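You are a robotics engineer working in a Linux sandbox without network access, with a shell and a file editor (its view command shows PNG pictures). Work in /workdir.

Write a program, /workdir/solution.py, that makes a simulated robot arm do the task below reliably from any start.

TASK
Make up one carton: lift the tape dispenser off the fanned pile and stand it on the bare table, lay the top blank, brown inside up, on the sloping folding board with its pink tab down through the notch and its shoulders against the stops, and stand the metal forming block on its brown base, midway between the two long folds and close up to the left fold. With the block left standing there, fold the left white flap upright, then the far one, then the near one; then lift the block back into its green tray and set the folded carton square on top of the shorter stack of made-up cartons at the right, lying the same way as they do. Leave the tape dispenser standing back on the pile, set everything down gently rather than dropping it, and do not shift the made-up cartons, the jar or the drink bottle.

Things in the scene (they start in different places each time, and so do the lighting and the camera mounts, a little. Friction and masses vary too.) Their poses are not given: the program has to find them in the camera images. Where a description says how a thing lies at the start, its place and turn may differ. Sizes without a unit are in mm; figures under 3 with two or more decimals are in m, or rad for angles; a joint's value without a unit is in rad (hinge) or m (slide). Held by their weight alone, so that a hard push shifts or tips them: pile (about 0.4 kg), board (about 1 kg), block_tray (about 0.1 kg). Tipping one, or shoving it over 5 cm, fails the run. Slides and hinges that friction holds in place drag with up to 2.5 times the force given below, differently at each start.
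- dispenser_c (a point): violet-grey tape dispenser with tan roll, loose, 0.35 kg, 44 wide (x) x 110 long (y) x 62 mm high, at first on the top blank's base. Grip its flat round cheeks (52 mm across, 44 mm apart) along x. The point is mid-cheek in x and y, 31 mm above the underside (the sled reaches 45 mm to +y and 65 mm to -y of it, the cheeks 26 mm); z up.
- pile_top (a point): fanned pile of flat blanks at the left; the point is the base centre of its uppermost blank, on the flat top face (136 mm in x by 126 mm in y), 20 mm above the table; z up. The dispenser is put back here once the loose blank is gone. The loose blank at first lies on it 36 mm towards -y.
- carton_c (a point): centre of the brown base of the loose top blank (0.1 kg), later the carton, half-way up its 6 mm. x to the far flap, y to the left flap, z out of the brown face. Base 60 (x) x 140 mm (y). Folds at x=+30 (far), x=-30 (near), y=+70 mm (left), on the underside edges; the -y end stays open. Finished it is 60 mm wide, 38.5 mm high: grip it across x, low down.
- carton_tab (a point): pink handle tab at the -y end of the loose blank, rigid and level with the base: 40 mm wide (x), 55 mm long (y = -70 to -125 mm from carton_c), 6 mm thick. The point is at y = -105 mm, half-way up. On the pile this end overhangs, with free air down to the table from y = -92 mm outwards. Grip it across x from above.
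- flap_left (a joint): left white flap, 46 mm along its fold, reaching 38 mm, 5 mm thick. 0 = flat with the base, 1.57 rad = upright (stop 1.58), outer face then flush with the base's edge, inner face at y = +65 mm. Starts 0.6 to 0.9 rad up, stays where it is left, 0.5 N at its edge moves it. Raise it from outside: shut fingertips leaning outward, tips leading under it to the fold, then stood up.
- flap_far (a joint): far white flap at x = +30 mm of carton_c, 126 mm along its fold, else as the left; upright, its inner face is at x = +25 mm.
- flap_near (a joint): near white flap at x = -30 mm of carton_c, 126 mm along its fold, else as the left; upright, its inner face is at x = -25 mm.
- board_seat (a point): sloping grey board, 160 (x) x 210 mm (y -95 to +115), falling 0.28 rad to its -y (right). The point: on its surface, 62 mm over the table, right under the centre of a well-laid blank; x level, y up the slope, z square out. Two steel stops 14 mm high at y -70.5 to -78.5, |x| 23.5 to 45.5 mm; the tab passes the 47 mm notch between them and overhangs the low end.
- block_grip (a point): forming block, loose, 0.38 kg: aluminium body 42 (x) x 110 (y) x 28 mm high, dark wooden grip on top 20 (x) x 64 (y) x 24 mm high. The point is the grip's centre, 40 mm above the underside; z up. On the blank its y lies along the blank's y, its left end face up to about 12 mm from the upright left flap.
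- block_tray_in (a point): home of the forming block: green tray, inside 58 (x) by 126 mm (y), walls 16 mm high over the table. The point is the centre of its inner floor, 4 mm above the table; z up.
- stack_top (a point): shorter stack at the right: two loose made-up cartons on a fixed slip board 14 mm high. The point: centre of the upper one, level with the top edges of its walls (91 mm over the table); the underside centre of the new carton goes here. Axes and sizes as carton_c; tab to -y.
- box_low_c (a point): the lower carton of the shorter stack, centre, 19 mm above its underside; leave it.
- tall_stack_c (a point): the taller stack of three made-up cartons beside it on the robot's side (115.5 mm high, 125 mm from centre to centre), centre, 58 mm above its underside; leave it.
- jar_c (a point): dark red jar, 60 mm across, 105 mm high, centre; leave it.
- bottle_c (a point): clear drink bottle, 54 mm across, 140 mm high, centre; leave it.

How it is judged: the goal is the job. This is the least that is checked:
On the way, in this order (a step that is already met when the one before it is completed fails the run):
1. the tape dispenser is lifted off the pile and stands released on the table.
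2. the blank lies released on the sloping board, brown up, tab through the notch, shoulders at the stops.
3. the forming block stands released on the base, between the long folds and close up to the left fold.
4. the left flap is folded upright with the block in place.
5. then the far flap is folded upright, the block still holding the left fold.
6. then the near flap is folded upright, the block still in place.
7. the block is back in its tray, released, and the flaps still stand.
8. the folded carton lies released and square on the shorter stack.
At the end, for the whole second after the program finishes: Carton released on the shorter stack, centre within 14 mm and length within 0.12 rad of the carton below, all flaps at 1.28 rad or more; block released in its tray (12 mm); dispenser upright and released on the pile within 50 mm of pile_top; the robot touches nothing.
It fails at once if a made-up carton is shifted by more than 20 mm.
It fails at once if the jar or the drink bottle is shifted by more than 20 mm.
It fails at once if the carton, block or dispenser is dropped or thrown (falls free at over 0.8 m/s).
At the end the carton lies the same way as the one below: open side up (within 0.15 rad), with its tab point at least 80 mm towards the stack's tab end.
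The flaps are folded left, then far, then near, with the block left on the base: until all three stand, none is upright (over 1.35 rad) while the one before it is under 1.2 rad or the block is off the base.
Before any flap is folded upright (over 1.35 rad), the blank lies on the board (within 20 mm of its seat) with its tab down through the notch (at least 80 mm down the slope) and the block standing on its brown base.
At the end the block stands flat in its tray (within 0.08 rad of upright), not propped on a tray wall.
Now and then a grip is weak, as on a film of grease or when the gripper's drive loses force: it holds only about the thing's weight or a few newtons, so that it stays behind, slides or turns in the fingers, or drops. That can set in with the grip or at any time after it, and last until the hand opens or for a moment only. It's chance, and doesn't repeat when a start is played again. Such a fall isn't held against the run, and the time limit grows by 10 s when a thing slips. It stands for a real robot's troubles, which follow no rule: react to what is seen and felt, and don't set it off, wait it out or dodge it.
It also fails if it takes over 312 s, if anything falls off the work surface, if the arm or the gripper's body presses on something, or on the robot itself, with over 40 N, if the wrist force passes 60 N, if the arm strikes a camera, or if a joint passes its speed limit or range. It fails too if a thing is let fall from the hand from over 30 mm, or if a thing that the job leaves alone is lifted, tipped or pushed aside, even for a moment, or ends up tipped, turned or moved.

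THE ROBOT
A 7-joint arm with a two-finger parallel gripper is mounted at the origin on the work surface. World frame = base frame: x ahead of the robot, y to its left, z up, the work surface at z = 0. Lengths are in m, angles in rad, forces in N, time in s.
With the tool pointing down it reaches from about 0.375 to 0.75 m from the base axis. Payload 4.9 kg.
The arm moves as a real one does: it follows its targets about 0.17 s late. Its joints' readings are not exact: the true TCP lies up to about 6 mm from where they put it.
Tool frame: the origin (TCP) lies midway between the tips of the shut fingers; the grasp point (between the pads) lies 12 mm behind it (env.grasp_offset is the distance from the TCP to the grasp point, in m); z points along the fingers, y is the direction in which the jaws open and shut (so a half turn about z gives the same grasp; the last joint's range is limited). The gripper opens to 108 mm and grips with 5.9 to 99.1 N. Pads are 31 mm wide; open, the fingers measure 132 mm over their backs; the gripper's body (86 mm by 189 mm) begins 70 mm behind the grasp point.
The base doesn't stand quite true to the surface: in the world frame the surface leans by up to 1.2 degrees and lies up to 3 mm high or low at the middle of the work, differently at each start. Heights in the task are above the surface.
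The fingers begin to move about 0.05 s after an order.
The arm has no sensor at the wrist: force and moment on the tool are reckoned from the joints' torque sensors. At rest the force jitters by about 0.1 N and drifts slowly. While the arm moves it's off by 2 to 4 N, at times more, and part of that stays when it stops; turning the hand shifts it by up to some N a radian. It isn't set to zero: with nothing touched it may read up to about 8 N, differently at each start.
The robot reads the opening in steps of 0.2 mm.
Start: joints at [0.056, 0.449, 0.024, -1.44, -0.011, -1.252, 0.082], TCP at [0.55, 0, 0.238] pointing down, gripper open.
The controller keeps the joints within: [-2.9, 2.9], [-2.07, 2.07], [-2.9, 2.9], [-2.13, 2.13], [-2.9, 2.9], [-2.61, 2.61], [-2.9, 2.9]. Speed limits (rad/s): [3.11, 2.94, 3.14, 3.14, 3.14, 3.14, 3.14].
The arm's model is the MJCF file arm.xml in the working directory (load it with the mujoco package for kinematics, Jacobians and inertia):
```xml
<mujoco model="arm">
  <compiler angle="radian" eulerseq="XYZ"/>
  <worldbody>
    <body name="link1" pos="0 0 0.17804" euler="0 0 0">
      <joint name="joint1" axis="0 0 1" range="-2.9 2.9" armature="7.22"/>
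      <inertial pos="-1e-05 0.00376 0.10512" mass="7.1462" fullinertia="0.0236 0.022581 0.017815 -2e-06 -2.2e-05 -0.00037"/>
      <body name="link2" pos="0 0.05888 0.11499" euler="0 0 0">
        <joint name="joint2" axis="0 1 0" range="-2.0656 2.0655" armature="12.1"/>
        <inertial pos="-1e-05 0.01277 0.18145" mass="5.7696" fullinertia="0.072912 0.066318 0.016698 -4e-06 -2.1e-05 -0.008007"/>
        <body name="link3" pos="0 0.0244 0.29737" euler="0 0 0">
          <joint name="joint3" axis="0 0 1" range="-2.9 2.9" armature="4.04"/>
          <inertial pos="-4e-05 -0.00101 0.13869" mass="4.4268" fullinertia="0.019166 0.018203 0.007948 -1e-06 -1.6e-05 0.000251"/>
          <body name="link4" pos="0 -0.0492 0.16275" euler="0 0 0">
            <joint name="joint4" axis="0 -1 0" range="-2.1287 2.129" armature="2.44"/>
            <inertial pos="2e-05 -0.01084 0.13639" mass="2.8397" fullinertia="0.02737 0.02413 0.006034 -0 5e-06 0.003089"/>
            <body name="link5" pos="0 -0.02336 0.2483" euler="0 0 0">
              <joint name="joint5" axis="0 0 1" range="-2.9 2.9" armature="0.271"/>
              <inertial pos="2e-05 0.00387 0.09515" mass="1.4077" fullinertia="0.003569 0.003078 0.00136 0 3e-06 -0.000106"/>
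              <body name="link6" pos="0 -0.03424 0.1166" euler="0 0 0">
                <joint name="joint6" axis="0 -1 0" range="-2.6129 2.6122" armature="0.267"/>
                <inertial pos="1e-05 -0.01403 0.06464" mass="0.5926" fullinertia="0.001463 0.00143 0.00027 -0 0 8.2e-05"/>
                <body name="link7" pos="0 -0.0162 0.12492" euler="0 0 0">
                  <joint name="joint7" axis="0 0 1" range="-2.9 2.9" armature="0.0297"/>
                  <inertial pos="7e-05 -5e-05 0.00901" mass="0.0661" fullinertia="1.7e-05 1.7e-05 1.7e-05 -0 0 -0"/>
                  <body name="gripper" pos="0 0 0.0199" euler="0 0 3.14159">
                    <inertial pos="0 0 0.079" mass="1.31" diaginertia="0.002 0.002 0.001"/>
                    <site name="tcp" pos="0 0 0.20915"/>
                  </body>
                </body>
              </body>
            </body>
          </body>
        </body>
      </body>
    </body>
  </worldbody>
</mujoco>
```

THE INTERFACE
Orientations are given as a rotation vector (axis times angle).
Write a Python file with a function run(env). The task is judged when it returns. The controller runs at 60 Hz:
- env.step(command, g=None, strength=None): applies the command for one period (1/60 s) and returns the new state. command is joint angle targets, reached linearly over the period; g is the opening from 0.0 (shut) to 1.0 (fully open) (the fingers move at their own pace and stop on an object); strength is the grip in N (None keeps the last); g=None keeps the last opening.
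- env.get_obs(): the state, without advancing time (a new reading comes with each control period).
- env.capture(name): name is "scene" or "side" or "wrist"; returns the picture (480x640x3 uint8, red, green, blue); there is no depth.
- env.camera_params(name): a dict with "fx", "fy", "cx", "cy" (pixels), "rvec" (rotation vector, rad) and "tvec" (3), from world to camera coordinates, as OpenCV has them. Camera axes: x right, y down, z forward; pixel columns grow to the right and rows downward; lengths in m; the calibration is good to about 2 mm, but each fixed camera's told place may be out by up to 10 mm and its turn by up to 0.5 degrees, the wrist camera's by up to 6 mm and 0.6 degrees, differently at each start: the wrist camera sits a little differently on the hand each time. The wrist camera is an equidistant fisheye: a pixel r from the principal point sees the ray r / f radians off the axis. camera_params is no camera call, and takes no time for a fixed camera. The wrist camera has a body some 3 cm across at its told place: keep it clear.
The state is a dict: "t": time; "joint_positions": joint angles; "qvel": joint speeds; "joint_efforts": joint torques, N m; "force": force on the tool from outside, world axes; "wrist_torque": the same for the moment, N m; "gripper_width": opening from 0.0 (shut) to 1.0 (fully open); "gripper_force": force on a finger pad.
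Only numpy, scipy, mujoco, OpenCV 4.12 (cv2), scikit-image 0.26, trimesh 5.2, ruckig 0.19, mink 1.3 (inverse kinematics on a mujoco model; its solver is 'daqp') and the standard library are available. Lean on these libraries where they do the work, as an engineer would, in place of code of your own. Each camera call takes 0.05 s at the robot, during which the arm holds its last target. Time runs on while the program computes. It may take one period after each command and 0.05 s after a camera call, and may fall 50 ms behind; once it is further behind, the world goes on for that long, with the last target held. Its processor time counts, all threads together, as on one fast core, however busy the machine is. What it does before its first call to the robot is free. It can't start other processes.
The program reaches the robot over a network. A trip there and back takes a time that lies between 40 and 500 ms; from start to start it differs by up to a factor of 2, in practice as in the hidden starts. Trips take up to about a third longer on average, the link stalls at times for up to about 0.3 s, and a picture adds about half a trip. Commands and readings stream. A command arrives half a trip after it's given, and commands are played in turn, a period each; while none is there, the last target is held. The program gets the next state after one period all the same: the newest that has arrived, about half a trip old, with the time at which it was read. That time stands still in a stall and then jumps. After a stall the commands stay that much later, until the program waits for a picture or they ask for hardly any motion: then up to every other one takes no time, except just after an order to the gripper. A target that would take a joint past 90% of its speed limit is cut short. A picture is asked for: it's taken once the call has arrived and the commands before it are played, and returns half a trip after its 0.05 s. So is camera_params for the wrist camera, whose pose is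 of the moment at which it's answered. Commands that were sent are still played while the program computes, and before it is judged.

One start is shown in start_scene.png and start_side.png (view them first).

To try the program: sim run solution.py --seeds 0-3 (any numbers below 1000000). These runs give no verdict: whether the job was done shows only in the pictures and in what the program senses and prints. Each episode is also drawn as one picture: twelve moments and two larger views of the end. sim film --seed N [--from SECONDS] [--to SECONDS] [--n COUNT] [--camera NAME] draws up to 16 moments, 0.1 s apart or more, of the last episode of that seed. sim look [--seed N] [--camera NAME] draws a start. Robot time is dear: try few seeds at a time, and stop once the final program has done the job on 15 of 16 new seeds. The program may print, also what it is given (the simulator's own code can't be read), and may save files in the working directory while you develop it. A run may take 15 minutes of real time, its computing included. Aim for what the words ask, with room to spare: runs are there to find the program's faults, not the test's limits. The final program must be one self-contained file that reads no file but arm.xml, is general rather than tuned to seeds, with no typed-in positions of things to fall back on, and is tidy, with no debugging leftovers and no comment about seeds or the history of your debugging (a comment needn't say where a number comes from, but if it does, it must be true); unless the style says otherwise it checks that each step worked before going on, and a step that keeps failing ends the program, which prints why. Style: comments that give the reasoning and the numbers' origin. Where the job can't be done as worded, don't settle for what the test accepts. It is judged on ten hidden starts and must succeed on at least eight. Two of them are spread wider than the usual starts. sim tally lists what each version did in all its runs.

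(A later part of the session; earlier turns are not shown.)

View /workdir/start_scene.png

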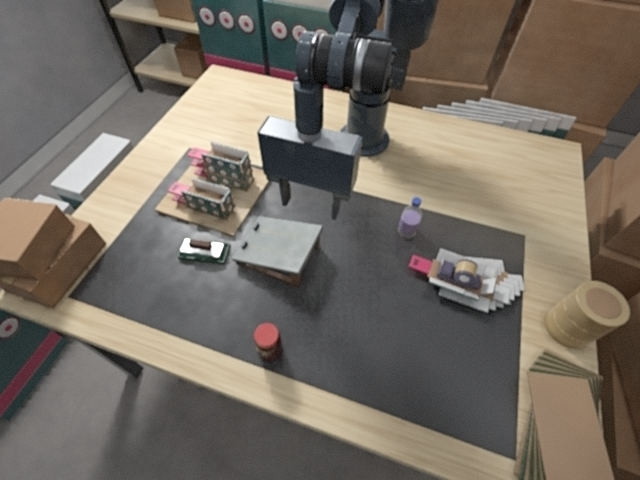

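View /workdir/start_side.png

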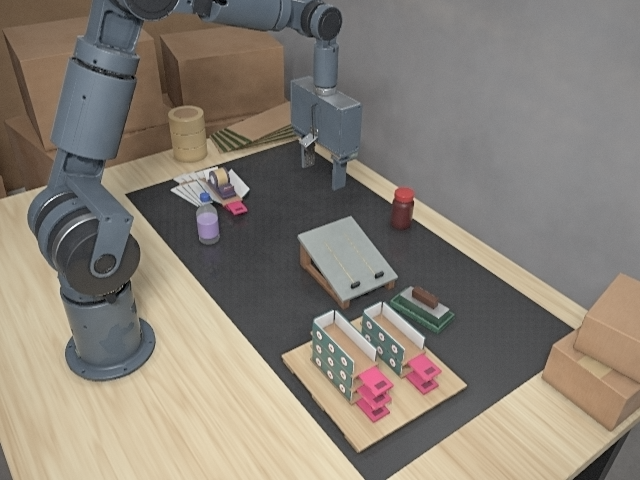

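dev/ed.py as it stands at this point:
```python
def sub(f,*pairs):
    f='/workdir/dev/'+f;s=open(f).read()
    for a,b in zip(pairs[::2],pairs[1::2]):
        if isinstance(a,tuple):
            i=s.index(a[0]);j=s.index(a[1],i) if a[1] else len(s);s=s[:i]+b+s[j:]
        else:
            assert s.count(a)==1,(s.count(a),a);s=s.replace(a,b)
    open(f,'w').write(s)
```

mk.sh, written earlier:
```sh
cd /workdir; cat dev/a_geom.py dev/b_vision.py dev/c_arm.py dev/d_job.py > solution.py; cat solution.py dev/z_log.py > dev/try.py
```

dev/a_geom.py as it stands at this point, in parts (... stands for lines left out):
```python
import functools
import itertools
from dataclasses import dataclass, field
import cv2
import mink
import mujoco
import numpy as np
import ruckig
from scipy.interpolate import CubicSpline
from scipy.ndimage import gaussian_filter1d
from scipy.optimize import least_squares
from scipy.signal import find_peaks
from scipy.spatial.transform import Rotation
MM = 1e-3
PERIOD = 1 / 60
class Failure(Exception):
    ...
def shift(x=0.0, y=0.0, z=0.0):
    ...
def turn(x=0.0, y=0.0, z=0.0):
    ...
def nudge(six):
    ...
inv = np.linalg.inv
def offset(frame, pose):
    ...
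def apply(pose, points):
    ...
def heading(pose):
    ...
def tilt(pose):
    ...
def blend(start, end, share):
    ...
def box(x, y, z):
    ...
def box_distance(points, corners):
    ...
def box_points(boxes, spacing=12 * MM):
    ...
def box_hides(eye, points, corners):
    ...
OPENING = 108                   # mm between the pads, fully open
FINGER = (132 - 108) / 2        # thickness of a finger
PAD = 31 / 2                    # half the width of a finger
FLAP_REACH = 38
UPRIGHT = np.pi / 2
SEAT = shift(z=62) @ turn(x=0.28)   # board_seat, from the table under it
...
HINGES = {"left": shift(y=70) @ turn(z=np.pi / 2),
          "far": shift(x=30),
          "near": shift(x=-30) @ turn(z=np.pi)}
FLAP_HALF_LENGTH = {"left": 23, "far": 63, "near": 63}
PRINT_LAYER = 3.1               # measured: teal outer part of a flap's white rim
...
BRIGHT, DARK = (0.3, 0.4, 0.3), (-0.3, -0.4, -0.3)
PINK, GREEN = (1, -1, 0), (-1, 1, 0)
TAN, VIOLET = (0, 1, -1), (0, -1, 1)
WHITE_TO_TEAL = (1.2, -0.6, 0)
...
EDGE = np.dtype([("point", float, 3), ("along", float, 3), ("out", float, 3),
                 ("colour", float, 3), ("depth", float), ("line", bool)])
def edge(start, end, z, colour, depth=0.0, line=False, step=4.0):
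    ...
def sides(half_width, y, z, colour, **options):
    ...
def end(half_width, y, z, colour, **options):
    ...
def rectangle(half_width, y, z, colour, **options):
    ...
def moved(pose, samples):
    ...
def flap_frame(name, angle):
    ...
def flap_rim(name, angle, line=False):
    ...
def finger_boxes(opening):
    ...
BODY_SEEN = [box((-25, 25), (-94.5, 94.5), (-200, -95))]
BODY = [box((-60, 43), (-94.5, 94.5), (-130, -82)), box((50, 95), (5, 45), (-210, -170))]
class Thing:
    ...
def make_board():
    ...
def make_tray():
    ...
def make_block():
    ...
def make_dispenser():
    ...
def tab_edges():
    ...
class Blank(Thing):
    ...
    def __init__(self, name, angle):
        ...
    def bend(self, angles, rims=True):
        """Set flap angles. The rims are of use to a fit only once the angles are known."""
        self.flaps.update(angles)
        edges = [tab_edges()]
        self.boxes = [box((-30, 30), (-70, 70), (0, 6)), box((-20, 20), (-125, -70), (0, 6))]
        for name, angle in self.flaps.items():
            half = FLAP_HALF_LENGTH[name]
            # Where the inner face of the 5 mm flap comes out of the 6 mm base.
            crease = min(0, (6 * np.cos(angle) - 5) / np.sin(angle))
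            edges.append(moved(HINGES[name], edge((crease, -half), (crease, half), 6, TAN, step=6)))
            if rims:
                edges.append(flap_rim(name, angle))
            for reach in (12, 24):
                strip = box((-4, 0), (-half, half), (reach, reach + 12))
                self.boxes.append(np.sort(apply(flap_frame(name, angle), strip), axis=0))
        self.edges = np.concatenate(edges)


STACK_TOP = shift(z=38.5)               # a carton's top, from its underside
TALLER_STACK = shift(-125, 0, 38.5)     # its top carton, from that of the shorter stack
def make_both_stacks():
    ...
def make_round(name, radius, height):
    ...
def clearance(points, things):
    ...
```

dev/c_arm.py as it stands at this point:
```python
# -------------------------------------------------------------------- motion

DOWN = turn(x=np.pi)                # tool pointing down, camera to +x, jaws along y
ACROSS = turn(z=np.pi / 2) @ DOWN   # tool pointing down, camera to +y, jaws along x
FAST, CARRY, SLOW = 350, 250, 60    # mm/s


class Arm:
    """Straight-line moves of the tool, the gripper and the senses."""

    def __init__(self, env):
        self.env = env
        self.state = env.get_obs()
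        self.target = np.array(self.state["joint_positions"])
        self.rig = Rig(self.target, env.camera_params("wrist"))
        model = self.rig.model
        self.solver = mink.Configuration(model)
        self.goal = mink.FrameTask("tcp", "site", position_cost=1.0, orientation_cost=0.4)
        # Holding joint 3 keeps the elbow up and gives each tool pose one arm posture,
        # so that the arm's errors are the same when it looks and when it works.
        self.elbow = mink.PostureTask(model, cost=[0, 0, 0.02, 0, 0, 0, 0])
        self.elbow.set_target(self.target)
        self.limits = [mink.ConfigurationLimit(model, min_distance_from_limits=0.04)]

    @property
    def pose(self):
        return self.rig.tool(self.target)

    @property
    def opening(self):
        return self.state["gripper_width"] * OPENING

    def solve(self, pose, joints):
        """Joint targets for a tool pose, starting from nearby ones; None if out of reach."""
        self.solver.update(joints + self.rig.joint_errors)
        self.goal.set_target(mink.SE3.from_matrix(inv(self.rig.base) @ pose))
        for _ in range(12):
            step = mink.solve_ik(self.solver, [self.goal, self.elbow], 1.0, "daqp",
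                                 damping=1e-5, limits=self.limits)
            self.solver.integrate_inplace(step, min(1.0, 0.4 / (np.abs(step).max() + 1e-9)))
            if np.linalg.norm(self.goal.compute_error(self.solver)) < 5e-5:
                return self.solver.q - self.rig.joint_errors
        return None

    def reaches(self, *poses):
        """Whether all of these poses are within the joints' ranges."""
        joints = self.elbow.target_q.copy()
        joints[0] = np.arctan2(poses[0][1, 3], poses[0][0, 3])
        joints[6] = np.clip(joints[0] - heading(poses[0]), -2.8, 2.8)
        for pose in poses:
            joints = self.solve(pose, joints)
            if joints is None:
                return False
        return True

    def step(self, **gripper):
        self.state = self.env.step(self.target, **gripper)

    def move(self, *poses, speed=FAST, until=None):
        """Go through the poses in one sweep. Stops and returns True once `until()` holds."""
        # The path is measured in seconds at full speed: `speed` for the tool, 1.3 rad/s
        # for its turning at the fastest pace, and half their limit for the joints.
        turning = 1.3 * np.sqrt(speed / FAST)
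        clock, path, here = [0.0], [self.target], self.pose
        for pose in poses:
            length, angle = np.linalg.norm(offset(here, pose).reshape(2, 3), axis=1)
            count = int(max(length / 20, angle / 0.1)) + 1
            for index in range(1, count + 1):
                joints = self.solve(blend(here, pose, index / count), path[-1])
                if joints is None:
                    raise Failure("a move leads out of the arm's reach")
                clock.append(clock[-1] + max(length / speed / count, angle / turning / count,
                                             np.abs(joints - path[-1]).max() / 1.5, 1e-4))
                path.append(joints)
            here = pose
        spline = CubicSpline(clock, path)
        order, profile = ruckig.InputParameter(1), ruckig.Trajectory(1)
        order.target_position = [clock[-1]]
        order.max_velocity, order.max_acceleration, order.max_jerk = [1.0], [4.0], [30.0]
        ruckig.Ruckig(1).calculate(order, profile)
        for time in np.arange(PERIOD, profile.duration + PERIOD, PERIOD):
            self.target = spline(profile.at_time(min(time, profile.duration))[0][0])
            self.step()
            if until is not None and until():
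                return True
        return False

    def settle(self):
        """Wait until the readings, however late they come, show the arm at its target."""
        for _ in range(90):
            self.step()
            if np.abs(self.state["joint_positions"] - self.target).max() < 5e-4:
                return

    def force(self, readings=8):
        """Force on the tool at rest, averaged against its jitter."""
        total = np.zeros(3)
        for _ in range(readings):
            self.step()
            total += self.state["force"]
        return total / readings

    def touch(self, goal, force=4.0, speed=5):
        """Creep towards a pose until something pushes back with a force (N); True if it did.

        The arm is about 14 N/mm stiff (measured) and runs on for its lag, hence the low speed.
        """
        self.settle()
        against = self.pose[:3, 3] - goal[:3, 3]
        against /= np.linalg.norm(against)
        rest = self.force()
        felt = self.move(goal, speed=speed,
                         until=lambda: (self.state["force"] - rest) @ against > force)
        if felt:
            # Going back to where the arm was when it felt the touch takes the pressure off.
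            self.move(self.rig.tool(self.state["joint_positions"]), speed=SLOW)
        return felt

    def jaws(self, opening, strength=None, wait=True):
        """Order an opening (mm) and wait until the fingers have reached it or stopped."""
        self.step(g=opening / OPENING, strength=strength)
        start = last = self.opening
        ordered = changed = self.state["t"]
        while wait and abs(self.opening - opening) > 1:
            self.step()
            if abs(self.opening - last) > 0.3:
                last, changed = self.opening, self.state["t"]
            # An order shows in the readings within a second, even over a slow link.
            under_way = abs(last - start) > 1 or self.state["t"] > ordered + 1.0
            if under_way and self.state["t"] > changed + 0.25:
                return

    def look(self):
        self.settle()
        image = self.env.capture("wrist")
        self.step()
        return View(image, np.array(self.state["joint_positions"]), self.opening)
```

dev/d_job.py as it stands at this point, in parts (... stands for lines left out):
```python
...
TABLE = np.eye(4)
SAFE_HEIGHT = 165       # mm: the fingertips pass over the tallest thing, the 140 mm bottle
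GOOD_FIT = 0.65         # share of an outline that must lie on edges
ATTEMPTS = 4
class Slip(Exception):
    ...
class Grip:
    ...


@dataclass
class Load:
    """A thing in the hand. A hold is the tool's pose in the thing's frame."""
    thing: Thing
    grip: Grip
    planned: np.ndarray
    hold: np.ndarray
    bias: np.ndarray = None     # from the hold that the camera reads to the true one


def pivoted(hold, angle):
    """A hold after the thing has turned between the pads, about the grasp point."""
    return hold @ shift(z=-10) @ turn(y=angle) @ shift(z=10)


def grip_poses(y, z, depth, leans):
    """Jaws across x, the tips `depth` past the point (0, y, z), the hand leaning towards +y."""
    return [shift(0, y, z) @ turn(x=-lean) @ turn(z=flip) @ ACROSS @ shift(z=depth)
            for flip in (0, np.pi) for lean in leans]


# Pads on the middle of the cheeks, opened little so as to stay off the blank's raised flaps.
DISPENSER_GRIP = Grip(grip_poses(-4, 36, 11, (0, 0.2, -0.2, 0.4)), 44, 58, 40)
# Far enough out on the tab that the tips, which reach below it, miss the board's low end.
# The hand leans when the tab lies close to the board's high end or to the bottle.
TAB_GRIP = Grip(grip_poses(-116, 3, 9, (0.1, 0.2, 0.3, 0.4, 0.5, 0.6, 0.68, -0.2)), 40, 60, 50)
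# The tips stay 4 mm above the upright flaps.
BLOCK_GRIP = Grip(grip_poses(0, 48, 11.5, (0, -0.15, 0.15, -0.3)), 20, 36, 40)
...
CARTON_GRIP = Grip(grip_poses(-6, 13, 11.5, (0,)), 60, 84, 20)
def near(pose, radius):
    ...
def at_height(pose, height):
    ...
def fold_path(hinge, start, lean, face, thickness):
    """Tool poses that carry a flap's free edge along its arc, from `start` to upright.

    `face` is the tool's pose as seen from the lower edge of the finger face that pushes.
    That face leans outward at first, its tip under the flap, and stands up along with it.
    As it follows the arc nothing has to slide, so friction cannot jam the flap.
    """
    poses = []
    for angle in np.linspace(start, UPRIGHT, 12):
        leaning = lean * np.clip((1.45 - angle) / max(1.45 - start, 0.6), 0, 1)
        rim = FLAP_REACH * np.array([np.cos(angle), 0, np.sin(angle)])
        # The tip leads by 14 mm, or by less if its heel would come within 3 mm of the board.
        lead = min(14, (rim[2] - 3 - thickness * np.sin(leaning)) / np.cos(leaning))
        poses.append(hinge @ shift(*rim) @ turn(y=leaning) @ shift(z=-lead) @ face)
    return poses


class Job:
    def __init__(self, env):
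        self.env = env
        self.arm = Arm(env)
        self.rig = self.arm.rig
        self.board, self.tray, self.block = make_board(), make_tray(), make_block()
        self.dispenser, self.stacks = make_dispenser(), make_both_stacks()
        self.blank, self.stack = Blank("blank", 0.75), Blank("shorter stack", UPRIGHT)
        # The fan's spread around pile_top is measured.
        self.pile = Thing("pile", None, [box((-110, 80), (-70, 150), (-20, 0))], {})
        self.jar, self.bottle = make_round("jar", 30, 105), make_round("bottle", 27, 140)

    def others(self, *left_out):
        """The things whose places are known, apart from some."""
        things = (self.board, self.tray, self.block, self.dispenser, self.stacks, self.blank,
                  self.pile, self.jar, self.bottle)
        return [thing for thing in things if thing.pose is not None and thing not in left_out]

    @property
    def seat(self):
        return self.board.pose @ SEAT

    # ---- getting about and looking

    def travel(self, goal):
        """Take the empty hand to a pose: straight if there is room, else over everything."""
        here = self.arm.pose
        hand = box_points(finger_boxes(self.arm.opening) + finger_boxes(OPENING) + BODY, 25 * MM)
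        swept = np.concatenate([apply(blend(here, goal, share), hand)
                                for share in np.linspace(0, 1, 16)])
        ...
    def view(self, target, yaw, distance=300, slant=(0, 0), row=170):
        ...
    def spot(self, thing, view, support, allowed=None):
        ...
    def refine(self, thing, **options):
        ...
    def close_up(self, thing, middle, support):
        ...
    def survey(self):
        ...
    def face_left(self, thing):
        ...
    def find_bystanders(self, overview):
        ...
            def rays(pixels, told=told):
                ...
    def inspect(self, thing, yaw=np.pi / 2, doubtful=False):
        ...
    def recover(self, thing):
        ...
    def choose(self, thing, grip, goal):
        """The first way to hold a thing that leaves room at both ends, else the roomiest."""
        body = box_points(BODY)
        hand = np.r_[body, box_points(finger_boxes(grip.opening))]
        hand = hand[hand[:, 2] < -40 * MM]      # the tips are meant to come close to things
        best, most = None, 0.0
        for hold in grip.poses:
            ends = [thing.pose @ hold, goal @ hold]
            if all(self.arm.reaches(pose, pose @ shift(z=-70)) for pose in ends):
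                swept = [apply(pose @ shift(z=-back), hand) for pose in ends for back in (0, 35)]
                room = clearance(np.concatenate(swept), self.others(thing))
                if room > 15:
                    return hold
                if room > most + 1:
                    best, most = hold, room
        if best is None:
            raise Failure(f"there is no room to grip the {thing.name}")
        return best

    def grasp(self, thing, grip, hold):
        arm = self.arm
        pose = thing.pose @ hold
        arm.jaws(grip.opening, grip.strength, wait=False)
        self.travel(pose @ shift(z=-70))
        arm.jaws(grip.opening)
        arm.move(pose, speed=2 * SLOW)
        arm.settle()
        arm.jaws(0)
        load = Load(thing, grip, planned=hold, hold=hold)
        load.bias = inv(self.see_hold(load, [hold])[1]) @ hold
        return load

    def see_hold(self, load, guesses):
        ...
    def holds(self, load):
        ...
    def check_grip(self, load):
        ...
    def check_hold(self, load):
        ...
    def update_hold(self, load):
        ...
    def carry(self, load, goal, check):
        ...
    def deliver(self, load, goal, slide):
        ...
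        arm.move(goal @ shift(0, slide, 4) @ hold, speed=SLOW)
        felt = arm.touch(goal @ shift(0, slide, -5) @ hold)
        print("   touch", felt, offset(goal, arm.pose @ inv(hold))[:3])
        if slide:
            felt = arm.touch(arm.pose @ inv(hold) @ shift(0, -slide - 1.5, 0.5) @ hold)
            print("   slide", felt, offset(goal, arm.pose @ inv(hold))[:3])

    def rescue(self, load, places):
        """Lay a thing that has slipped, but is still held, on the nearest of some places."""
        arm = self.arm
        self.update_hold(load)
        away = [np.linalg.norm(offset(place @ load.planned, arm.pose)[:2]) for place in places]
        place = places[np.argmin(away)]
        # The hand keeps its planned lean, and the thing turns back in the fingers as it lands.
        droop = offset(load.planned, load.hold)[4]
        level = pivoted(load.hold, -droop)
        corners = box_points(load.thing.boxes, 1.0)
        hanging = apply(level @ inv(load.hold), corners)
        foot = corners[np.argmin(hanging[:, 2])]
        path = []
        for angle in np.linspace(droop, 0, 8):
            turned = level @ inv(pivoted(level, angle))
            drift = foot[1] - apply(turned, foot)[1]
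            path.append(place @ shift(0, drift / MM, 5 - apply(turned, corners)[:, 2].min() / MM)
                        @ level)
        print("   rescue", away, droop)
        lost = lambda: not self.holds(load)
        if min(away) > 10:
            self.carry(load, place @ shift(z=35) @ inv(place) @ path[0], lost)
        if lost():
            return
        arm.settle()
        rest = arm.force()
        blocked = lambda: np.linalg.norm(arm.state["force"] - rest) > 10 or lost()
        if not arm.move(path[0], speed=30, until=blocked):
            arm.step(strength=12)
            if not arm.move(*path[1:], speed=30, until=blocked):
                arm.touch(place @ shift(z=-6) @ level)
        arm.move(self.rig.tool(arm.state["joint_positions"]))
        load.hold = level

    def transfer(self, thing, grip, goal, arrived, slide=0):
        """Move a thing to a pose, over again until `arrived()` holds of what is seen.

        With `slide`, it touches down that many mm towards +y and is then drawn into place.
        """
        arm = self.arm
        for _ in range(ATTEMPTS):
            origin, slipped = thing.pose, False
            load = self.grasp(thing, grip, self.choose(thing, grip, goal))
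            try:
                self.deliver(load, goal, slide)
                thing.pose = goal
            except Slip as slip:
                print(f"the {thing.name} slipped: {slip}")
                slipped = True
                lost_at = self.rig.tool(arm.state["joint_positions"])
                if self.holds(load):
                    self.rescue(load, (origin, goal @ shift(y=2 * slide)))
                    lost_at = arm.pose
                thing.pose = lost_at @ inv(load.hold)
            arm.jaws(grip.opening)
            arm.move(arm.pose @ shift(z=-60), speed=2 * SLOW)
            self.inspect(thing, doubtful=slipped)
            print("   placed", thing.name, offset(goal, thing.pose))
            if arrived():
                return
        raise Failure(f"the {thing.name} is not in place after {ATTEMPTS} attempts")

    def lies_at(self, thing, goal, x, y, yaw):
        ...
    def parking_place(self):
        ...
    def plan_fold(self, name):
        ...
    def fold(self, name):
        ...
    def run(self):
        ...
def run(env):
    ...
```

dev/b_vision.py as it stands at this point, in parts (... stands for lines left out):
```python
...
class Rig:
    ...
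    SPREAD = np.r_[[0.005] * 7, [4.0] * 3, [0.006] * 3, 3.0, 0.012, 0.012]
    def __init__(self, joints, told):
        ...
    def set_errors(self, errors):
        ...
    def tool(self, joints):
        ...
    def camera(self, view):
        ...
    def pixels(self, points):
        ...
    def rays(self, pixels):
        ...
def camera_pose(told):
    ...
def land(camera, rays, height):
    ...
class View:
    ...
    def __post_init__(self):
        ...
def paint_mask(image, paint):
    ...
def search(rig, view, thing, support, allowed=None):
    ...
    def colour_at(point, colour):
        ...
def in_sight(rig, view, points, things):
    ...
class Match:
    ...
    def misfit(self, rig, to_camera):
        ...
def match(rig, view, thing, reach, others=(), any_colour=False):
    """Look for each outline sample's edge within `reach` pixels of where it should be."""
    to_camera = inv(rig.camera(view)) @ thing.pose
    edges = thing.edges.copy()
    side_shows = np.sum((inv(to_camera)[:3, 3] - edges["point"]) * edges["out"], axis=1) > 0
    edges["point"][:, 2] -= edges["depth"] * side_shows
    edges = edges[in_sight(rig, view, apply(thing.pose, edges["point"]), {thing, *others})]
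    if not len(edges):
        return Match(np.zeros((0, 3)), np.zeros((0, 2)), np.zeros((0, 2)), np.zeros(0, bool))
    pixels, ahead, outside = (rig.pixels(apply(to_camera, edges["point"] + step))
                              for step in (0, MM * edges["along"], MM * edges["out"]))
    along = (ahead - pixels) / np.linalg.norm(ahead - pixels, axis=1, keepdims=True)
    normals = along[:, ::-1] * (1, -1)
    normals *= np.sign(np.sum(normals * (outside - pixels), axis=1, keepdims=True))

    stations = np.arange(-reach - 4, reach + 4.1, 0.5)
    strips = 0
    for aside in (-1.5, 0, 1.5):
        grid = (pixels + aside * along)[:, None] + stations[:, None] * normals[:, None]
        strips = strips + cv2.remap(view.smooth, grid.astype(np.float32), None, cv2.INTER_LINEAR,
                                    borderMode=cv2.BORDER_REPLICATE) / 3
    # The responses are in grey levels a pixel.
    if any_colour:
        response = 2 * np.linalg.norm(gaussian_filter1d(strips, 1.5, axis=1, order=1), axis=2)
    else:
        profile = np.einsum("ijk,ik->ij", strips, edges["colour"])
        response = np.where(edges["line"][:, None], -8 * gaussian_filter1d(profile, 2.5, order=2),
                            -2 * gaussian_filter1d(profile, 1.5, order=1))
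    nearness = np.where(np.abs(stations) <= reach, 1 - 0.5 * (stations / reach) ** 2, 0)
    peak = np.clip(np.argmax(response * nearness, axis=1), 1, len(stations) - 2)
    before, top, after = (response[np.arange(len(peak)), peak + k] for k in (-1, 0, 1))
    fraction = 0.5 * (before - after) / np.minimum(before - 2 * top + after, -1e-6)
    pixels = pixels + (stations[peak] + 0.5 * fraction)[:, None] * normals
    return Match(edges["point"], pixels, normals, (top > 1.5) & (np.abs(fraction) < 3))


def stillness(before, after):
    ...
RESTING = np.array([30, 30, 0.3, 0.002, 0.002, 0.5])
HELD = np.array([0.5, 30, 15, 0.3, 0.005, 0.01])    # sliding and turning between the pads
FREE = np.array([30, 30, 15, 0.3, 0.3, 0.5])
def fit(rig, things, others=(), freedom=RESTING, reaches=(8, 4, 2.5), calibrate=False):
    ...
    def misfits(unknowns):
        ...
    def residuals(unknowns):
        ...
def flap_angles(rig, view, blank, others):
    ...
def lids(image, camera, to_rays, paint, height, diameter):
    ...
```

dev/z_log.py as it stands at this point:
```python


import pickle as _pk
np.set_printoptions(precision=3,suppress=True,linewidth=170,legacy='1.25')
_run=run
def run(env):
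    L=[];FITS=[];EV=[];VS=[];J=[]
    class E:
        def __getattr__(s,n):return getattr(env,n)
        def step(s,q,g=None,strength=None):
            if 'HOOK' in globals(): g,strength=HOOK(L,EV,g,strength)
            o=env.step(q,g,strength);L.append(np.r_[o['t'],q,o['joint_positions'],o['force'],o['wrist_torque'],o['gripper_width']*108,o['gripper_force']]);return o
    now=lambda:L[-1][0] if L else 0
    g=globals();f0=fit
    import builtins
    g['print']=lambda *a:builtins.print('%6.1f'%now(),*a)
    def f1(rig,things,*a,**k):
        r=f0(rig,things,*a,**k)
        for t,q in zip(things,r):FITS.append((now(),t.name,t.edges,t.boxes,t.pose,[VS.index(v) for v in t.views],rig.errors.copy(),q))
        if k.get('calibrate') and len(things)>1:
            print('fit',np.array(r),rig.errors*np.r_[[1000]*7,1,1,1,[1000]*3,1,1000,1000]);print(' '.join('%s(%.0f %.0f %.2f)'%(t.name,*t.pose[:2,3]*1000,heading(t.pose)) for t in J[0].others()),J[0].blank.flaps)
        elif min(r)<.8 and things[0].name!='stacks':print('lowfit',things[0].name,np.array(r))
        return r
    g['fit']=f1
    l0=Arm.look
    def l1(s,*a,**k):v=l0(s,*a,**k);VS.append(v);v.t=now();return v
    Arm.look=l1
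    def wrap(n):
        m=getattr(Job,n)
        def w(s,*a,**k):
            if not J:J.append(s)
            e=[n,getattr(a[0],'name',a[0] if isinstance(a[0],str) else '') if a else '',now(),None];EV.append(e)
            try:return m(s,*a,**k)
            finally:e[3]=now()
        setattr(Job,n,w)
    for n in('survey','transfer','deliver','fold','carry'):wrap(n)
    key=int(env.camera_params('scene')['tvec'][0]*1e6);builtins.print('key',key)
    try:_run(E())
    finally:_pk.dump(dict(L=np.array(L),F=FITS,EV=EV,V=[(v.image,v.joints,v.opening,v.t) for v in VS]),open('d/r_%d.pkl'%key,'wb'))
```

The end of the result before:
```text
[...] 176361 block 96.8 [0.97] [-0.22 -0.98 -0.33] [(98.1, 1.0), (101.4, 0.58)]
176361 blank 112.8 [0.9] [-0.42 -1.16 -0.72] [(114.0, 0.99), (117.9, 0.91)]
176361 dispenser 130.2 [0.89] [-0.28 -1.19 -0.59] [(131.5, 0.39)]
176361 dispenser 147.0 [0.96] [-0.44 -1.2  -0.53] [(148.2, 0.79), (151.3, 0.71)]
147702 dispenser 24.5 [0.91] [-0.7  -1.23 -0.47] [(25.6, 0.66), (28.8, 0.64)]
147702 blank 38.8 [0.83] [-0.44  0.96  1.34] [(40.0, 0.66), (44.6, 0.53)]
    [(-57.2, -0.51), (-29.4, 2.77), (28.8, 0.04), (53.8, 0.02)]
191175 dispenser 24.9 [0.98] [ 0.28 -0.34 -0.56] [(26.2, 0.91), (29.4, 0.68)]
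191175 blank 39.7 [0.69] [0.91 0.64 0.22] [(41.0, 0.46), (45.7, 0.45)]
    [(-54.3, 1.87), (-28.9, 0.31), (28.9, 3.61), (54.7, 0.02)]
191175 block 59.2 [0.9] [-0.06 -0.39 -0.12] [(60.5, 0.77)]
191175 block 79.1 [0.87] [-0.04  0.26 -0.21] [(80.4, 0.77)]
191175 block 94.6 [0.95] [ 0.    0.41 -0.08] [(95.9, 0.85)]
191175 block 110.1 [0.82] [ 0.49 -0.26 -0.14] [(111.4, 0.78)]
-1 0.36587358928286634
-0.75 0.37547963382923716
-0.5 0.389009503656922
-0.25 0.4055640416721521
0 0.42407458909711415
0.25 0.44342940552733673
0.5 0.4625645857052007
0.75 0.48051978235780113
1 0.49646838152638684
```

```bash
cd /workdir/dev; python - <<'E'
from ed import sub
sub('a_geom.py',('            # Where the inner face','            if rims:'),'''            if name != "left" and angle < 1.2:
                # Where the inner face of the 5 mm flap comes out of the 6 mm base; pictures
                # put that line 0.7 mm further in.
                x = min(0, (6 * np.cos(angle) - 5) / np.sin(angle)) - 0.7
                edges.append(moved(HINGES[name], edge((x, -half), (x, half), 6, TAN, step=6)))
''')
sub('c_arm.py',('        # Holding joint 3','        self.limits'),'''        # Prescribing joint 3 gives each tool pose one arm posture, elbow up, so that the
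        # arm's errors are the same when it looks and when it works.
        self.elbow = mink.PostureTask(model, cost=[0, 0, 0.02, 0, 0, 0, 0])
        self.home = self.target.copy()
''','''        for _ in range(12):
            step''','''        # The elbow's range keeps the wrist 0.42 m from the shoulder. Swinging it sideways
        # by up to 1 rad lets the wrist come to 0.37 m (lengths and figures from arm.xml).
        span = np.linalg.norm((pose @ shift(z=-354))[:3, 3] - (0, 0, 0.293))
        self.elbow.set_target(-np.clip((0.47 - span) / 0.1, 0, 1) ** 1.5 * np.eye(7)[2])
        for _ in range(14):
            step''','self.elbow.target_q.copy()','self.home.copy()',
('    def touch','    def jaws'),'''    def touch(self, *poses, force=4.0, speed=5, rest=None):
        """Creep through poses until something pushes back with a force (N); True if it did.

        The arm is about 14 N/mm stiff (measured) and runs on for its lag, hence the low speed.
        `rest` is the force reading that counts as no touch; by default, the present one.
        """
        against = self.pose[:3, 3] - poses[-1][:3, 3]
        against /= np.linalg.norm(against) + 1e-9
        if rest is None:
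            rest = self.force()
        felt = self.move(*poses, speed=speed,
                         until=lambda: (self.state["force"] - rest) @ against > force)
        if felt:
            # Going back to where the arm was when it felt the touch takes the pressure off.
            self.move(self.reading, speed=SLOW)
        return felt

''','''        total = np.zeros(3)
''','''        self.settle()
        total = np.zeros(3)
''','''    @property
    def opening''','''    @property
    def reading(self):
        """The tool's pose by the newest joint readings, which trail the targets."""
        return self.rig.tool(self.state["joint_positions"])

    @property
    def opening''')
sub('d_job.py',('    planned: np.ndarray','def pivoted'),'''    hold: np.ndarray
    seen: np.ndarray = None     # the hold as the camera saw it when the fingers had shut ...
    outline: Match = None       # ... and the thing's edges in that picture


''',('# Pads on the middle','def near'),'''# The strengths hold several times the weight, yet let a thing slide in the fingers before a
# push on it could reach the wrist's limit of 60 N.
# Pads on the middle of the cheeks, opened little so as to stay off the blank's raised flaps.
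DISPENSER_GRIP = Grip(grip_poses(-6, 36, 12, (0, 0.2, -0.2, 0.4, -0.4)), 44, 58, 25)
# Far enough out on the tab that the tips, which reach below it, miss the board's low end. The
# hand leans when the tab lies close to the board's high end or to the bottle. A blank that has
# fallen flat is taken with the very tips. The grip is firm, as the weight hangs 110 mm away.
TAB_GRIP = Grip(grip_poses(-116, 3, 9, (0.1, 0.2, 0.3, 0.4, 0.5, 0.6, 0.68, -0.2))
                + grip_poses(-103, 3, 1.7, (0,)), 40, 60, 45)
# The tips stay 4 mm above the upright flaps.
BLOCK_GRIP = Grip(grip_poses(0, 48, 11.5, (0, -0.15, 0.15, -0.3, 0.3)), 20, 36, 25)
# The tips reach to 1.5 mm above the underside, so that the base takes the squeeze.
CARTON_GRIP = Grip(grip_poses(-6, 13, 11.5, (0,)), 60, 84, 18)


''','''    @property
    def seat(self):
        return self.board.pose @ SEAT
''','''    @property
    def seat(self):
        return self.board.pose @ SEAT

    @property
    def floors(self):
        """The surfaces that the fingertips work close to, in their exact shape."""
        stops = [box((23.5 * side, 45.5 * side), (-78.5, -70.5), (0, 14)) for side in (-1, 1)]
        return [Thing("table", None, [box((0, 1500), (-900, 900), (-100, 0))], {}, TABLE),
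                Thing("slope", None, [box((-80, 80), (-95, 115), (-12, 0))] + stops, {}, self.seat)]
''',('        body = box_points(BODY)\n        hand = np.r_','    def grasp'),'''        hand = np.r_[box_points(BODY), box_points(finger_boxes(grip.opening), 8 * MM)]
        tips = hand[:, 2] > -40 * MM    # these are meant to come close to things
        hard = self.others(thing, self.blank) + self.floors
        best, most = None, 1.0
        for hold in grip.poses:
            ends = [thing.pose @ hold, goal @ hold]
            if all(self.arm.reaches(pose @ shift(z=8), pose @ shift(z=-70))
                   and clearance(apply(pose, hand[tips]), hard) > 0.5 for pose in ends):
                swept = [apply(pose @ shift(z=-back), hand[~tips])
                         for pose in ends for back in (0, 35)]
                room = clearance(np.concatenate(swept), self.others(thing))
                if room > 15:
                    return hold
                if room > most + 1:
                    best, most = hold, room
        if best is None:
            raise Failure(f"there is no room to grip the {thing.name}")
        return best

''',('        load = Load(thing','    def carry'),'''        thing.views = [arm.look()]
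        fit(self.rig, [thing], freedom=GRASPED, reaches=(4, 2.5))
        return Load(thing, grip, hold, inv(thing.pose) @ arm.reading,
                    match(self.rig, thing.views[0], thing, 2.5, any_colour=True))

    def holds(self, load):
        return abs(self.arm.opening - load.grip.width) < 4

    def check_grip(self, load):
        if not self.holds(load):
            raise Slip("it is not between the fingers")
        if self.arm.state["gripper_force"] < load.grip.strength / 3:
            raise Slip("the fingers have lost their force")

    def check_hold(self, load):
        """Make sure by eye that the thing sits in the fingers as it did when they shut."""
        self.check_grip(load)
        if self.see_hold(load) is not load.hold:
            raise Slip("it has moved in the fingers")

    def see_hold(self, load):
        """How the thing sits in the fingers now: `load.hold` itself if nothing has changed."""
        thing, fits = load.thing, []
        # Thing and camera move together, so the picture is read as if taken at the grasp.
        view = thing.views[0] = replace(thing.views[0], image=self.arm.look().image)
        tool = self.rig.tool(view.joints)
        thing.pose = load.grasped_at
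        still = stillness(load.outline, match(self.rig, view, thing, 2.5, any_colour=True))
        # Light and background change on the way, which alone can cost 40% of the edges.
        if still > 0.55:
            return load.hold
        for angle, slid in itertools.product((0, 0.25, -0.25, 0.5, -0.5, 0.8, -0.8, 1.1, -1.1),
                                             (0, 8)):
            thing.pose = tool @ inv(pivoted(inv(load.grasped_at) @ tool, angle) @ shift(z=-slid))
            quality = fit(self.rig, [thing], freedom=HELD, reaches=(14, 7, 3))[0]
            fits.append((quality, inv(thing.pose) @ load.grasped_at @ load.hold))
            if quality > 0.8:
                break
        quality, hold = max(fits, key=lambda found: found[0])
        change = offset(load.hold, hold)
        print("   hold", load.thing.name, round(still, 2), round(quality, 2), change)
        if quality < 0.5:
            return load.hold.copy()     # it has moved, but there is no telling how
        return hold if np.linalg.norm(change[:3]) > 3 or abs(change[4]) > 0.05 else load.hold

''',('    def rescue','    def transfer'),'''    def rescue(self, load, places):
        """Lay a thing that has slipped, but is still held, on the nearest of some places."""
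        arm, planned = self.arm, load.hold
        load.hold = self.see_hold(load)
        away = [np.linalg.norm(offset(place @ planned, arm.pose)[:2]) for place in places]
        place = places[np.argmin(away)]
        # The hand keeps its planned lean. The thing lands on its lowest edge, the foot, and
        # turns back in the fingers as the hand swings down about that edge.
        droop = offset(planned, load.hold)[4]
        level = pivoted(load.hold, -droop)
        corners = box_points(load.thing.boxes, 1.0)
        foot = corners[np.argmin(apply(level @ inv(load.hold), corners)[:, 2])]
        path = []
        for angle in np.linspace(droop, 0, 8):
            turned = level @ inv(pivoted(level, angle))
            drift, sag = foot[1] - apply(turned, foot)[1], apply(turned, corners)[:, 2].min()
            path.append(place @ shift(0, drift / MM, 12 - sag / MM) @ level)
        print("   rescue", away, droop)
        if min(away) > 10:
            self.carry(load, place @ shift(z=25) @ inv(place) @ path[0],
                       lambda: not self.holds(load))
        if not self.holds(load):
            return
        path = [pose for pose in path if offset(place, pose)[2] < offset(place, arm.pose)[2]]
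        rest = arm.force()
        arm.step(strength=12)
        if not (path and arm.touch(*path, force=7, speed=20, rest=rest)):
            arm.touch(place @ shift(z=-6) @ level, force=7, rest=rest)
        load.hold = level

''','''lost_at = self.rig.tool(arm.state["joint_positions"])''','lost_at = arm.reading','lost_at = arm.pose','lost_at = arm.reading',
'''    seen: np.ndarray = None     # the hold as the camera saw it when the fingers had shut ...
    outline: Match = None       # ... and the thing's edges in that picture''','''    grasped_at: np.ndarray      # the thing's pose as seen when the fingers had shut ...
    outline: Match              # ... and its edges in that picture''','inv(thing.pose) @ arm.reading,','thing.pose,')
sub('b_vision.py','HELD = ','GRASPED = np.array([1, 2, 0.5, 0.005, 0.005, 0.01])   # as the shutting fingers move it\nHELD = ')
sub('z_log.py',"min(r)<.8 and","min(r)<.8 and k.get('freedom') is not HELD and")
E
cd ..; sh dev/mk.sh; time sim run dev/try.py --seeds 1-6
```

```text
seed 1: stopped at 25.50 s: the program stopped with an error, or used up its computing time (25.5 s, 1.83 s of it while the program computed)
  peaks (forces smoothed over 0.04 s; joint_speed as a share of its limit): {'wrist_N': 2.64, 'joint_speed': 0.47}
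  printed:
    Traceback (most recent call last):
      File "/workdir/dev/try.py", line 1337, in run
        try:_run(E())
            ~~~~^^^^^
      File "/workdir/dev/try.py", line 1296, in run
        Job(env).run()
        ~~~~~~~~~~~~^^
      File "/workdir/dev/try.py", line 1273, in run
        self.transfer(dispenser, DISPENSER_GRIP, place,
        ~~~~~~~~~~~~~^^^^^^^^^^^^^^^^^^^^^^^^^^^^^^^^^^
      File "/workdir/dev/try.py", line 1332, in w
        try:return m(s,*a,**k)
                   ~^^^^^^^^^^
      File "/workdir/dev/try.py", line 1179, in transfer
        self.deliver(load, goal, slide)
        ~~~~~~~~~~~~^^^^^^^^^^^^^^^^^^^
      File "/workdir/dev/try.py", line 1332, in w
        try:return m(s,*a,**k)
                   ~^^^^^^^^^^
      File "/workdir/dev/try.py", line 1126, in deliver
        self.check_hold(load)
        ~~~~~~~~~~~~~~~^^^^^^
      File "/workdir/dev/try.py", line 1079, in check_hold
        if self.see_hold(load) is not load.hold:
           ~~~~~~~~~~~~~^^^^^^
      File "/workdir/dev/try.py", line 1086, in see_hold
        view = thing.views[0] = replace(thing.views[0], image=self.arm.look().image)
                                ^^^^^^^
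    NameError: name 'replace' is not defined
    key 147702
      20.2 fit [1.    1.    0.985 0.898 0.84  1.   ] [ -0.159  -7.484   3.529  -0.834  -0.819   5.282   0.212   3.159  -2.261  -1.391   2.435   2.045   0.43    0.019   3.713 -13.953]
      20.2 board(428 17 -0.11) tray(702 -130 -0.00) block(706 -127 -0.00) dispenser(427 279 0.27) stacks(488 -373 -0.01) blank(429 268 0.26) jar(817 105 0.00) bottle(294 206 0.00) {'left': 0.75, 'far': 0.8, 'near': 0.6950000000000001}
seed 2: stopped at 24.28 s: the program stopped with an error, or used up its computing time (24.28 s, 1.52 s of it while the program computed)
  peaks (forces smoothed over 0.04 s; joint_speed as a share of its limit): {'wrist_N': 4.85, 'joint_speed': 0.47}
  printed:
    Traceback (most recent call last):
      File "/workdir/dev/try.py", line 1337, in run
        try:_run(E())
            ~~~~^^^^^
      File "/workdir/dev/try.py", line 1296, in run
        Job(env).run()
        ~~~~~~~~~~~~^^
      File "/workdir/dev/try.py", line 1273, in run
        self.transfer(dispenser, DISPENSER_GRIP, place,
        ~~~~~~~~~~~~~^^^^^^^^^^^^^^^^^^^^^^^^^^^^^^^^^^
      File "/workdir/dev/try.py", line 1332, in w
        try:return m(s,*a,**k)
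                   ~^^^^^^^^^^
      File "/workdir/dev/try.py", line 1179, in transfer
        self.deliver(load, goal, slide)
        ~~~~~~~~~~~~^^^^^^^^^^^^^^^^^^^
      File "/workdir/dev/try.py", line 1332, in w
        try:return m(s,*a,**k)
                   ~^^^^^^^^^^
      File "/workdir/dev/try.py", line 1126, in deliver
        self.check_hold(load)
        ~~~~~~~~~~~~~~~^^^^^^
      File "/workdir/dev/try.py", line 1079, in check_hold
        if self.see_hold(load) is not load.hold:
           ~~~~~~~~~~~~~^^^^^^
      File "/workdir/dev/try.py", line 1086, in see_hold
        view = thing.views[0] = replace(thing.views[0], image=self.arm.look().image)
                                ^^^^^^^
    NameError: name 'replace' is not defined
    key 194851
      20.0 lowfit blank [0.797]
      20.0 fit [0.996 0.991 0.98  1.    0.905 0.978] [ -0.312 -10.086   1.976  -0.232  -0.043   4.52   -2.446  -1.432  -3.67   -3.751   0.49   -3.165  -3.895  -1.886  -9.123   5.535]
      20.0 board(473 -43 -0.04) tray(676 -231 -2.99) block(679 -232 0.15) dispenser(538 347 -0.33) stacks(508 -375 -0.11) blank(532 327 -0.29) jar(809 68 0.00) bottle(314 276 0.00) {'left': 0.635, 'far': 0.755, 'near': 0.74}
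seed 3: stopped at 30.93 s: the program stopped with an error, or used up its computing time (30.93 s, 1.56 s of it while the program computed)
  peaks (forces smoothed over 0.04 s; joint_speed as a share of its limit): {'wrist_N': 4.43, 'joint_speed': 0.47}
  printed:
    Traceback (most recent call last):
      File "/workdir/dev/try.py", line 1337, in run
        try:_run(E())
            ~~~~^^^^^
      File "/workdir/dev/try.py", line 1296, in run
        Job(env).run()
        ~~~~~~~~~~~~^^
      File "/workdir/dev/try.py", line 1273, in run
        self.transfer(dispenser, DISPENSER_GRIP, place,
        ~~~~~~~~~~~~~^^^^^^^^^^^^^^^^^^^^^^^^^^^^^^^^^^
      File "/workdir/dev/try.py", line 1332, in w
        try:return m(s,*a,**k)
                   ~^^^^^^^^^^
      File "/workdir/dev/try.py", line 1179, in transfer
        self.deliver(load, goal, slide)
        ~~~~~~~~~~~~^^^^^^^^^^^^^^^^^^^
      File "/workdir/dev/try.py", line 1332, in w
        try:return m(s,*a,**k)
                   ~^^^^^^^^^^
      File "/workdir/dev/try.py", line 1126, in deliver
        self.check_hold(load)
        ~~~~~~~~~~~~~~~^^^^^^
      File "/workdir/dev/try.py", line 1079, in check_hold
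        if self.see_hold(load) is not load.hold:
           ~~~~~~~~~~~~~^^^^^^
      File "/workdir/dev/try.py", line 1086, in see_hold
        view = thing.views[0] = replace(thing.views[0], image=self.arm.look().image)
                                ^^^^^^^
    NameError: name 'replace' is not defined
    key 191175
      21.2 lowfit blank [0.]
      23.0 lowfit blank [0.508]
      25.5 lowfit blank [0.767]
      25.5 fit [1.    0.948 0.974 1.    0.933 0.893] [ 0.017 -6.932  2.498  2.06  -2.125  4.864 -1.092 -0.39  -0.324  1.629  2.237  1.794 -1.12   1.451 -3.514 17.354]
      25.5 board(498 43 0.08) tray(572 -138 -0.08) block(571 -135 -0.08) dispenser(481 283 0.03) stacks(511 -385 -0.04) blank(481 271 0.02) jar(808 9 0.00) bottle(311 196 0.00) {'left': 0.75, 'far': 0.785, 'near': 0.75}
seed 4: stopped at 24.81 s: the program stopped with an error, or used up its computing time (24.81 s, 1.7 s of it while the program computed)
  peaks (forces smoothed over 0.04 s; joint_speed as a share of its limit): {'wrist_N': 4.87, 'joint_speed': 0.47}
  printed:
    Traceback (most recent call last):
      File "/workdir/dev/try.py", line 1337, in run
        try:_run(E())
            ~~~~^^^^^
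      File "/workdir/dev/try.py", line 1296, in run
        Job(env).run()
        ~~~~~~~~~~~~^^
      File "/workdir/dev/try.py", line 1273, in run
        self.transfer(dispenser, DISPENSER_GRIP, place,
        ~~~~~~~~~~~~~^^^^^^^^^^^^^^^^^^^^^^^^^^^^^^^^^^
      File "/workdir/dev/try.py", line 1332, in w
        try:return m(s,*a,**k)
                   ~^^^^^^^^^^
      File "/workdir/dev/try.py", line 1179, in transfer
        self.deliver(load, goal, slide)
        ~~~~~~~~~~~~^^^^^^^^^^^^^^^^^^^
      File "/workdir/dev/try.py", line 1332, in w
        try:return m(s,*a,**k)
                   ~^^^^^^^^^^
      File "/workdir/dev/try.py", line 1126, in deliver
        self.check_hold(load)
        ~~~~~~~~~~~~~~~^^^^^^
      File "/workdir/dev/try.py", line 1079, in check_hold
        if self.see_hold(load) is not load.hold:
           ~~~~~~~~~~~~~^^^^^^
      File "/workdir/dev/try.py", line 1086, in see_hold
        view = thing.views[0] = replace(thing.views[0], image=self.arm.look().image)
                                ^^^^^^^
    NameError: name 'replace' is not defined
    key 145987
      20.4 fit [1.    0.966 1.    1.    0.978 0.978] [ -0.209  -4.171   2.114  -0.482   1.163   6.539   1.193  -1.957   2.269  -5.902   1.276   3.959   3.016  -2.172   3.687 -13.383]
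      20.4 board(444 8 -0.13) tray(667 -164 0.07) block(664 -164 -3.08) dispenser(496 331 -0.29) stacks(526 -359 0.00) blank(490 314 -0.28) jar(745 7 0.00) bottle(339 261 0.00) {'left': 0.75, 'far': 0.86, 'near': 0.875}
seed 5: stopped at 25.49 s: the program stopped with an error, or used up its computing time (25.49 s, 1.85 s of it while the program computed)
  peaks (forces smoothed over 0.04 s; joint_speed as a share of its limit): {'wrist_N': 3.79, 'joint_speed': 0.47}
  printed:
    Traceback (most recent call last):
      File "/workdir/dev/try.py", line 1337, in run
        try:_run(E())
            ~~~~^^^^^
      File "/workdir/dev/try.py", line 1296, in run
        Job(env).run()
        ~~~~~~~~~~~~^^
      File "/workdir/dev/try.py", line 1273, in run
        self.transfer(dispenser, DISPENSER_GRIP, place,
        ~~~~~~~~~~~~~^^^^^^^^^^^^^^^^^^^^^^^^^^^^^^^^^^
      File "/workdir/dev/try.py", line 1332, in w
        try:return m(s,*a,**k)
                   ~^^^^^^^^^^
      File "/workdir/dev/try.py", line 1179, in transfer
        self.deliver(load, goal, slide)
        ~~~~~~~~~~~~^^^^^^^^^^^^^^^^^^^
      File "/workdir/dev/try.py", line 1332, in w
        try:return m(s,*a,**k)
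                   ~^^^^^^^^^^
      File "/workdir/dev/try.py", line 1126, in deliver
        self.check_hold(load)
        ~~~~~~~~~~~~~~~^^^^^^
      File "/workdir/dev/try.py", line 1079, in check_hold
        if self.see_hold(load) is not load.hold:
           ~~~~~~~~~~~~~^^^^^^
      File "/workdir/dev/try.py", line 1086, in see_hold
        view = thing.views[0] = replace(thing.views[0], image=self.arm.look().image)
                                ^^^^^^^
    NameError: name 'replace' is not defined
    key 207110
       5.8 lowfit board [0.559]
      21.2 fit [0.99  1.    1.    1.    0.886 0.967] [ -0.071  -8.137   1.018   2.052  -0.966   3.102  -3.196  -2.231   4.926  -2.511   0.505   0.045  -4.599  -1.246 -13.678   1.929]
      21.2 board(594 97 0.07) tray(638 -112 -2.99) block(634 -111 0.14) dispenser(444 461 -0.20) stacks(516 -332 0.09) blank(441 436 -0.17) jar(839 148 0.00) bottle(282 251 0.00) {'left': 0.75, 'far': 0.875, 'near': 0.845}
seed 6: stopped at 24.34 s: the program stopped with an error, or used up its computing time (24.34 s, 1.94 s of it while the program computed)
  peaks (forces smoothed over 0.04 s; joint_speed as a share of its limit): {'wrist_N': 4.64, 'joint_speed': 0.47}
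  printed:
    Traceback (most recent call last):
      File "/workdir/dev/try.py", line 1337, in run
        try:_run(E())
            ~~~~^^^^^
      File "/workdir/dev/try.py", line 1296, in run
        Job(env).run()
        ~~~~~~~~~~~~^^
      File "/workdir/dev/try.py", line 1273, in run
        self.transfer(dispenser, DISPENSER_GRIP, place,
        ~~~~~~~~~~~~~^^^^^^^^^^^^^^^^^^^^^^^^^^^^^^^^^^
      File "/workdir/dev/try.py", line 1332, in w
        try:return m(s,*a,**k)
                   ~^^^^^^^^^^
      File "/workdir/dev/try.py", line 1179, in transfer
        self.deliver(load, goal, slide)
        ~~~~~~~~~~~~^^^^^^^^^^^^^^^^^^^
      File "/workdir/dev/try.py", line 1332, in w
        try:return m(s,*a,**k)
                   ~^^^^^^^^^^
      File "/workdir/dev/try.py", line 1126, in deliver
        self.check_hold(load)
        ~~~~~~~~~~~~~~~^^^^^^
      File "/workdir/dev/try.py", line 1079, in check_hold
        if self.see_hold(load) is not load.hold:
           ~~~~~~~~~~~~~^^^^^^
      File "/workdir/dev/try.py", line 1086, in see_hold
        view = thing.views[0] = replace(thing.views[0], image=self.arm.look().image)
                                ^^^^^^^
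    NameError: name 'replace' is not defined
    key 158345
       5.3 lowfit board [0.617]
      20.1 fit [0.972 0.97  1.    1.    0.884 0.978] [ -0.263  -3.869   1.868  -0.432   0.885   5.626   0.923  -3.194  -1.151   2.928   2.665   3.131   2.696  -0.946  -3.863 -14.248]
      20.1 board(547 -50 0.14) tray(695 -152 3.01) block(695 -150 -0.15) dispenser(574 265 -0.06) stacks(517 -370 0.05) blank(572 254 -0.09) jar(847 92 0.00) bottle(384 223 0.00) {'left': 0.75, 'far': 0.89, 'near': 0.86}
seed 1 drawn, picture: /workdir/pics/film_23_1.png
seed 2 drawn, picture: /workdir/pics/film_23_2.png
seed 3 drawn, picture: /workdir/pics/film_23_3.png
seed 4 drawn, picture: /workdir/pics/film_23_4.png
seed 5 drawn, picture: /workdir/pics/film_23_5.png
seed 6 drawn, picture: /workdir/pics/film_23_6.png
6 run

real	1m27.495s
user	0m0.057s
sys	0m0.010s
```

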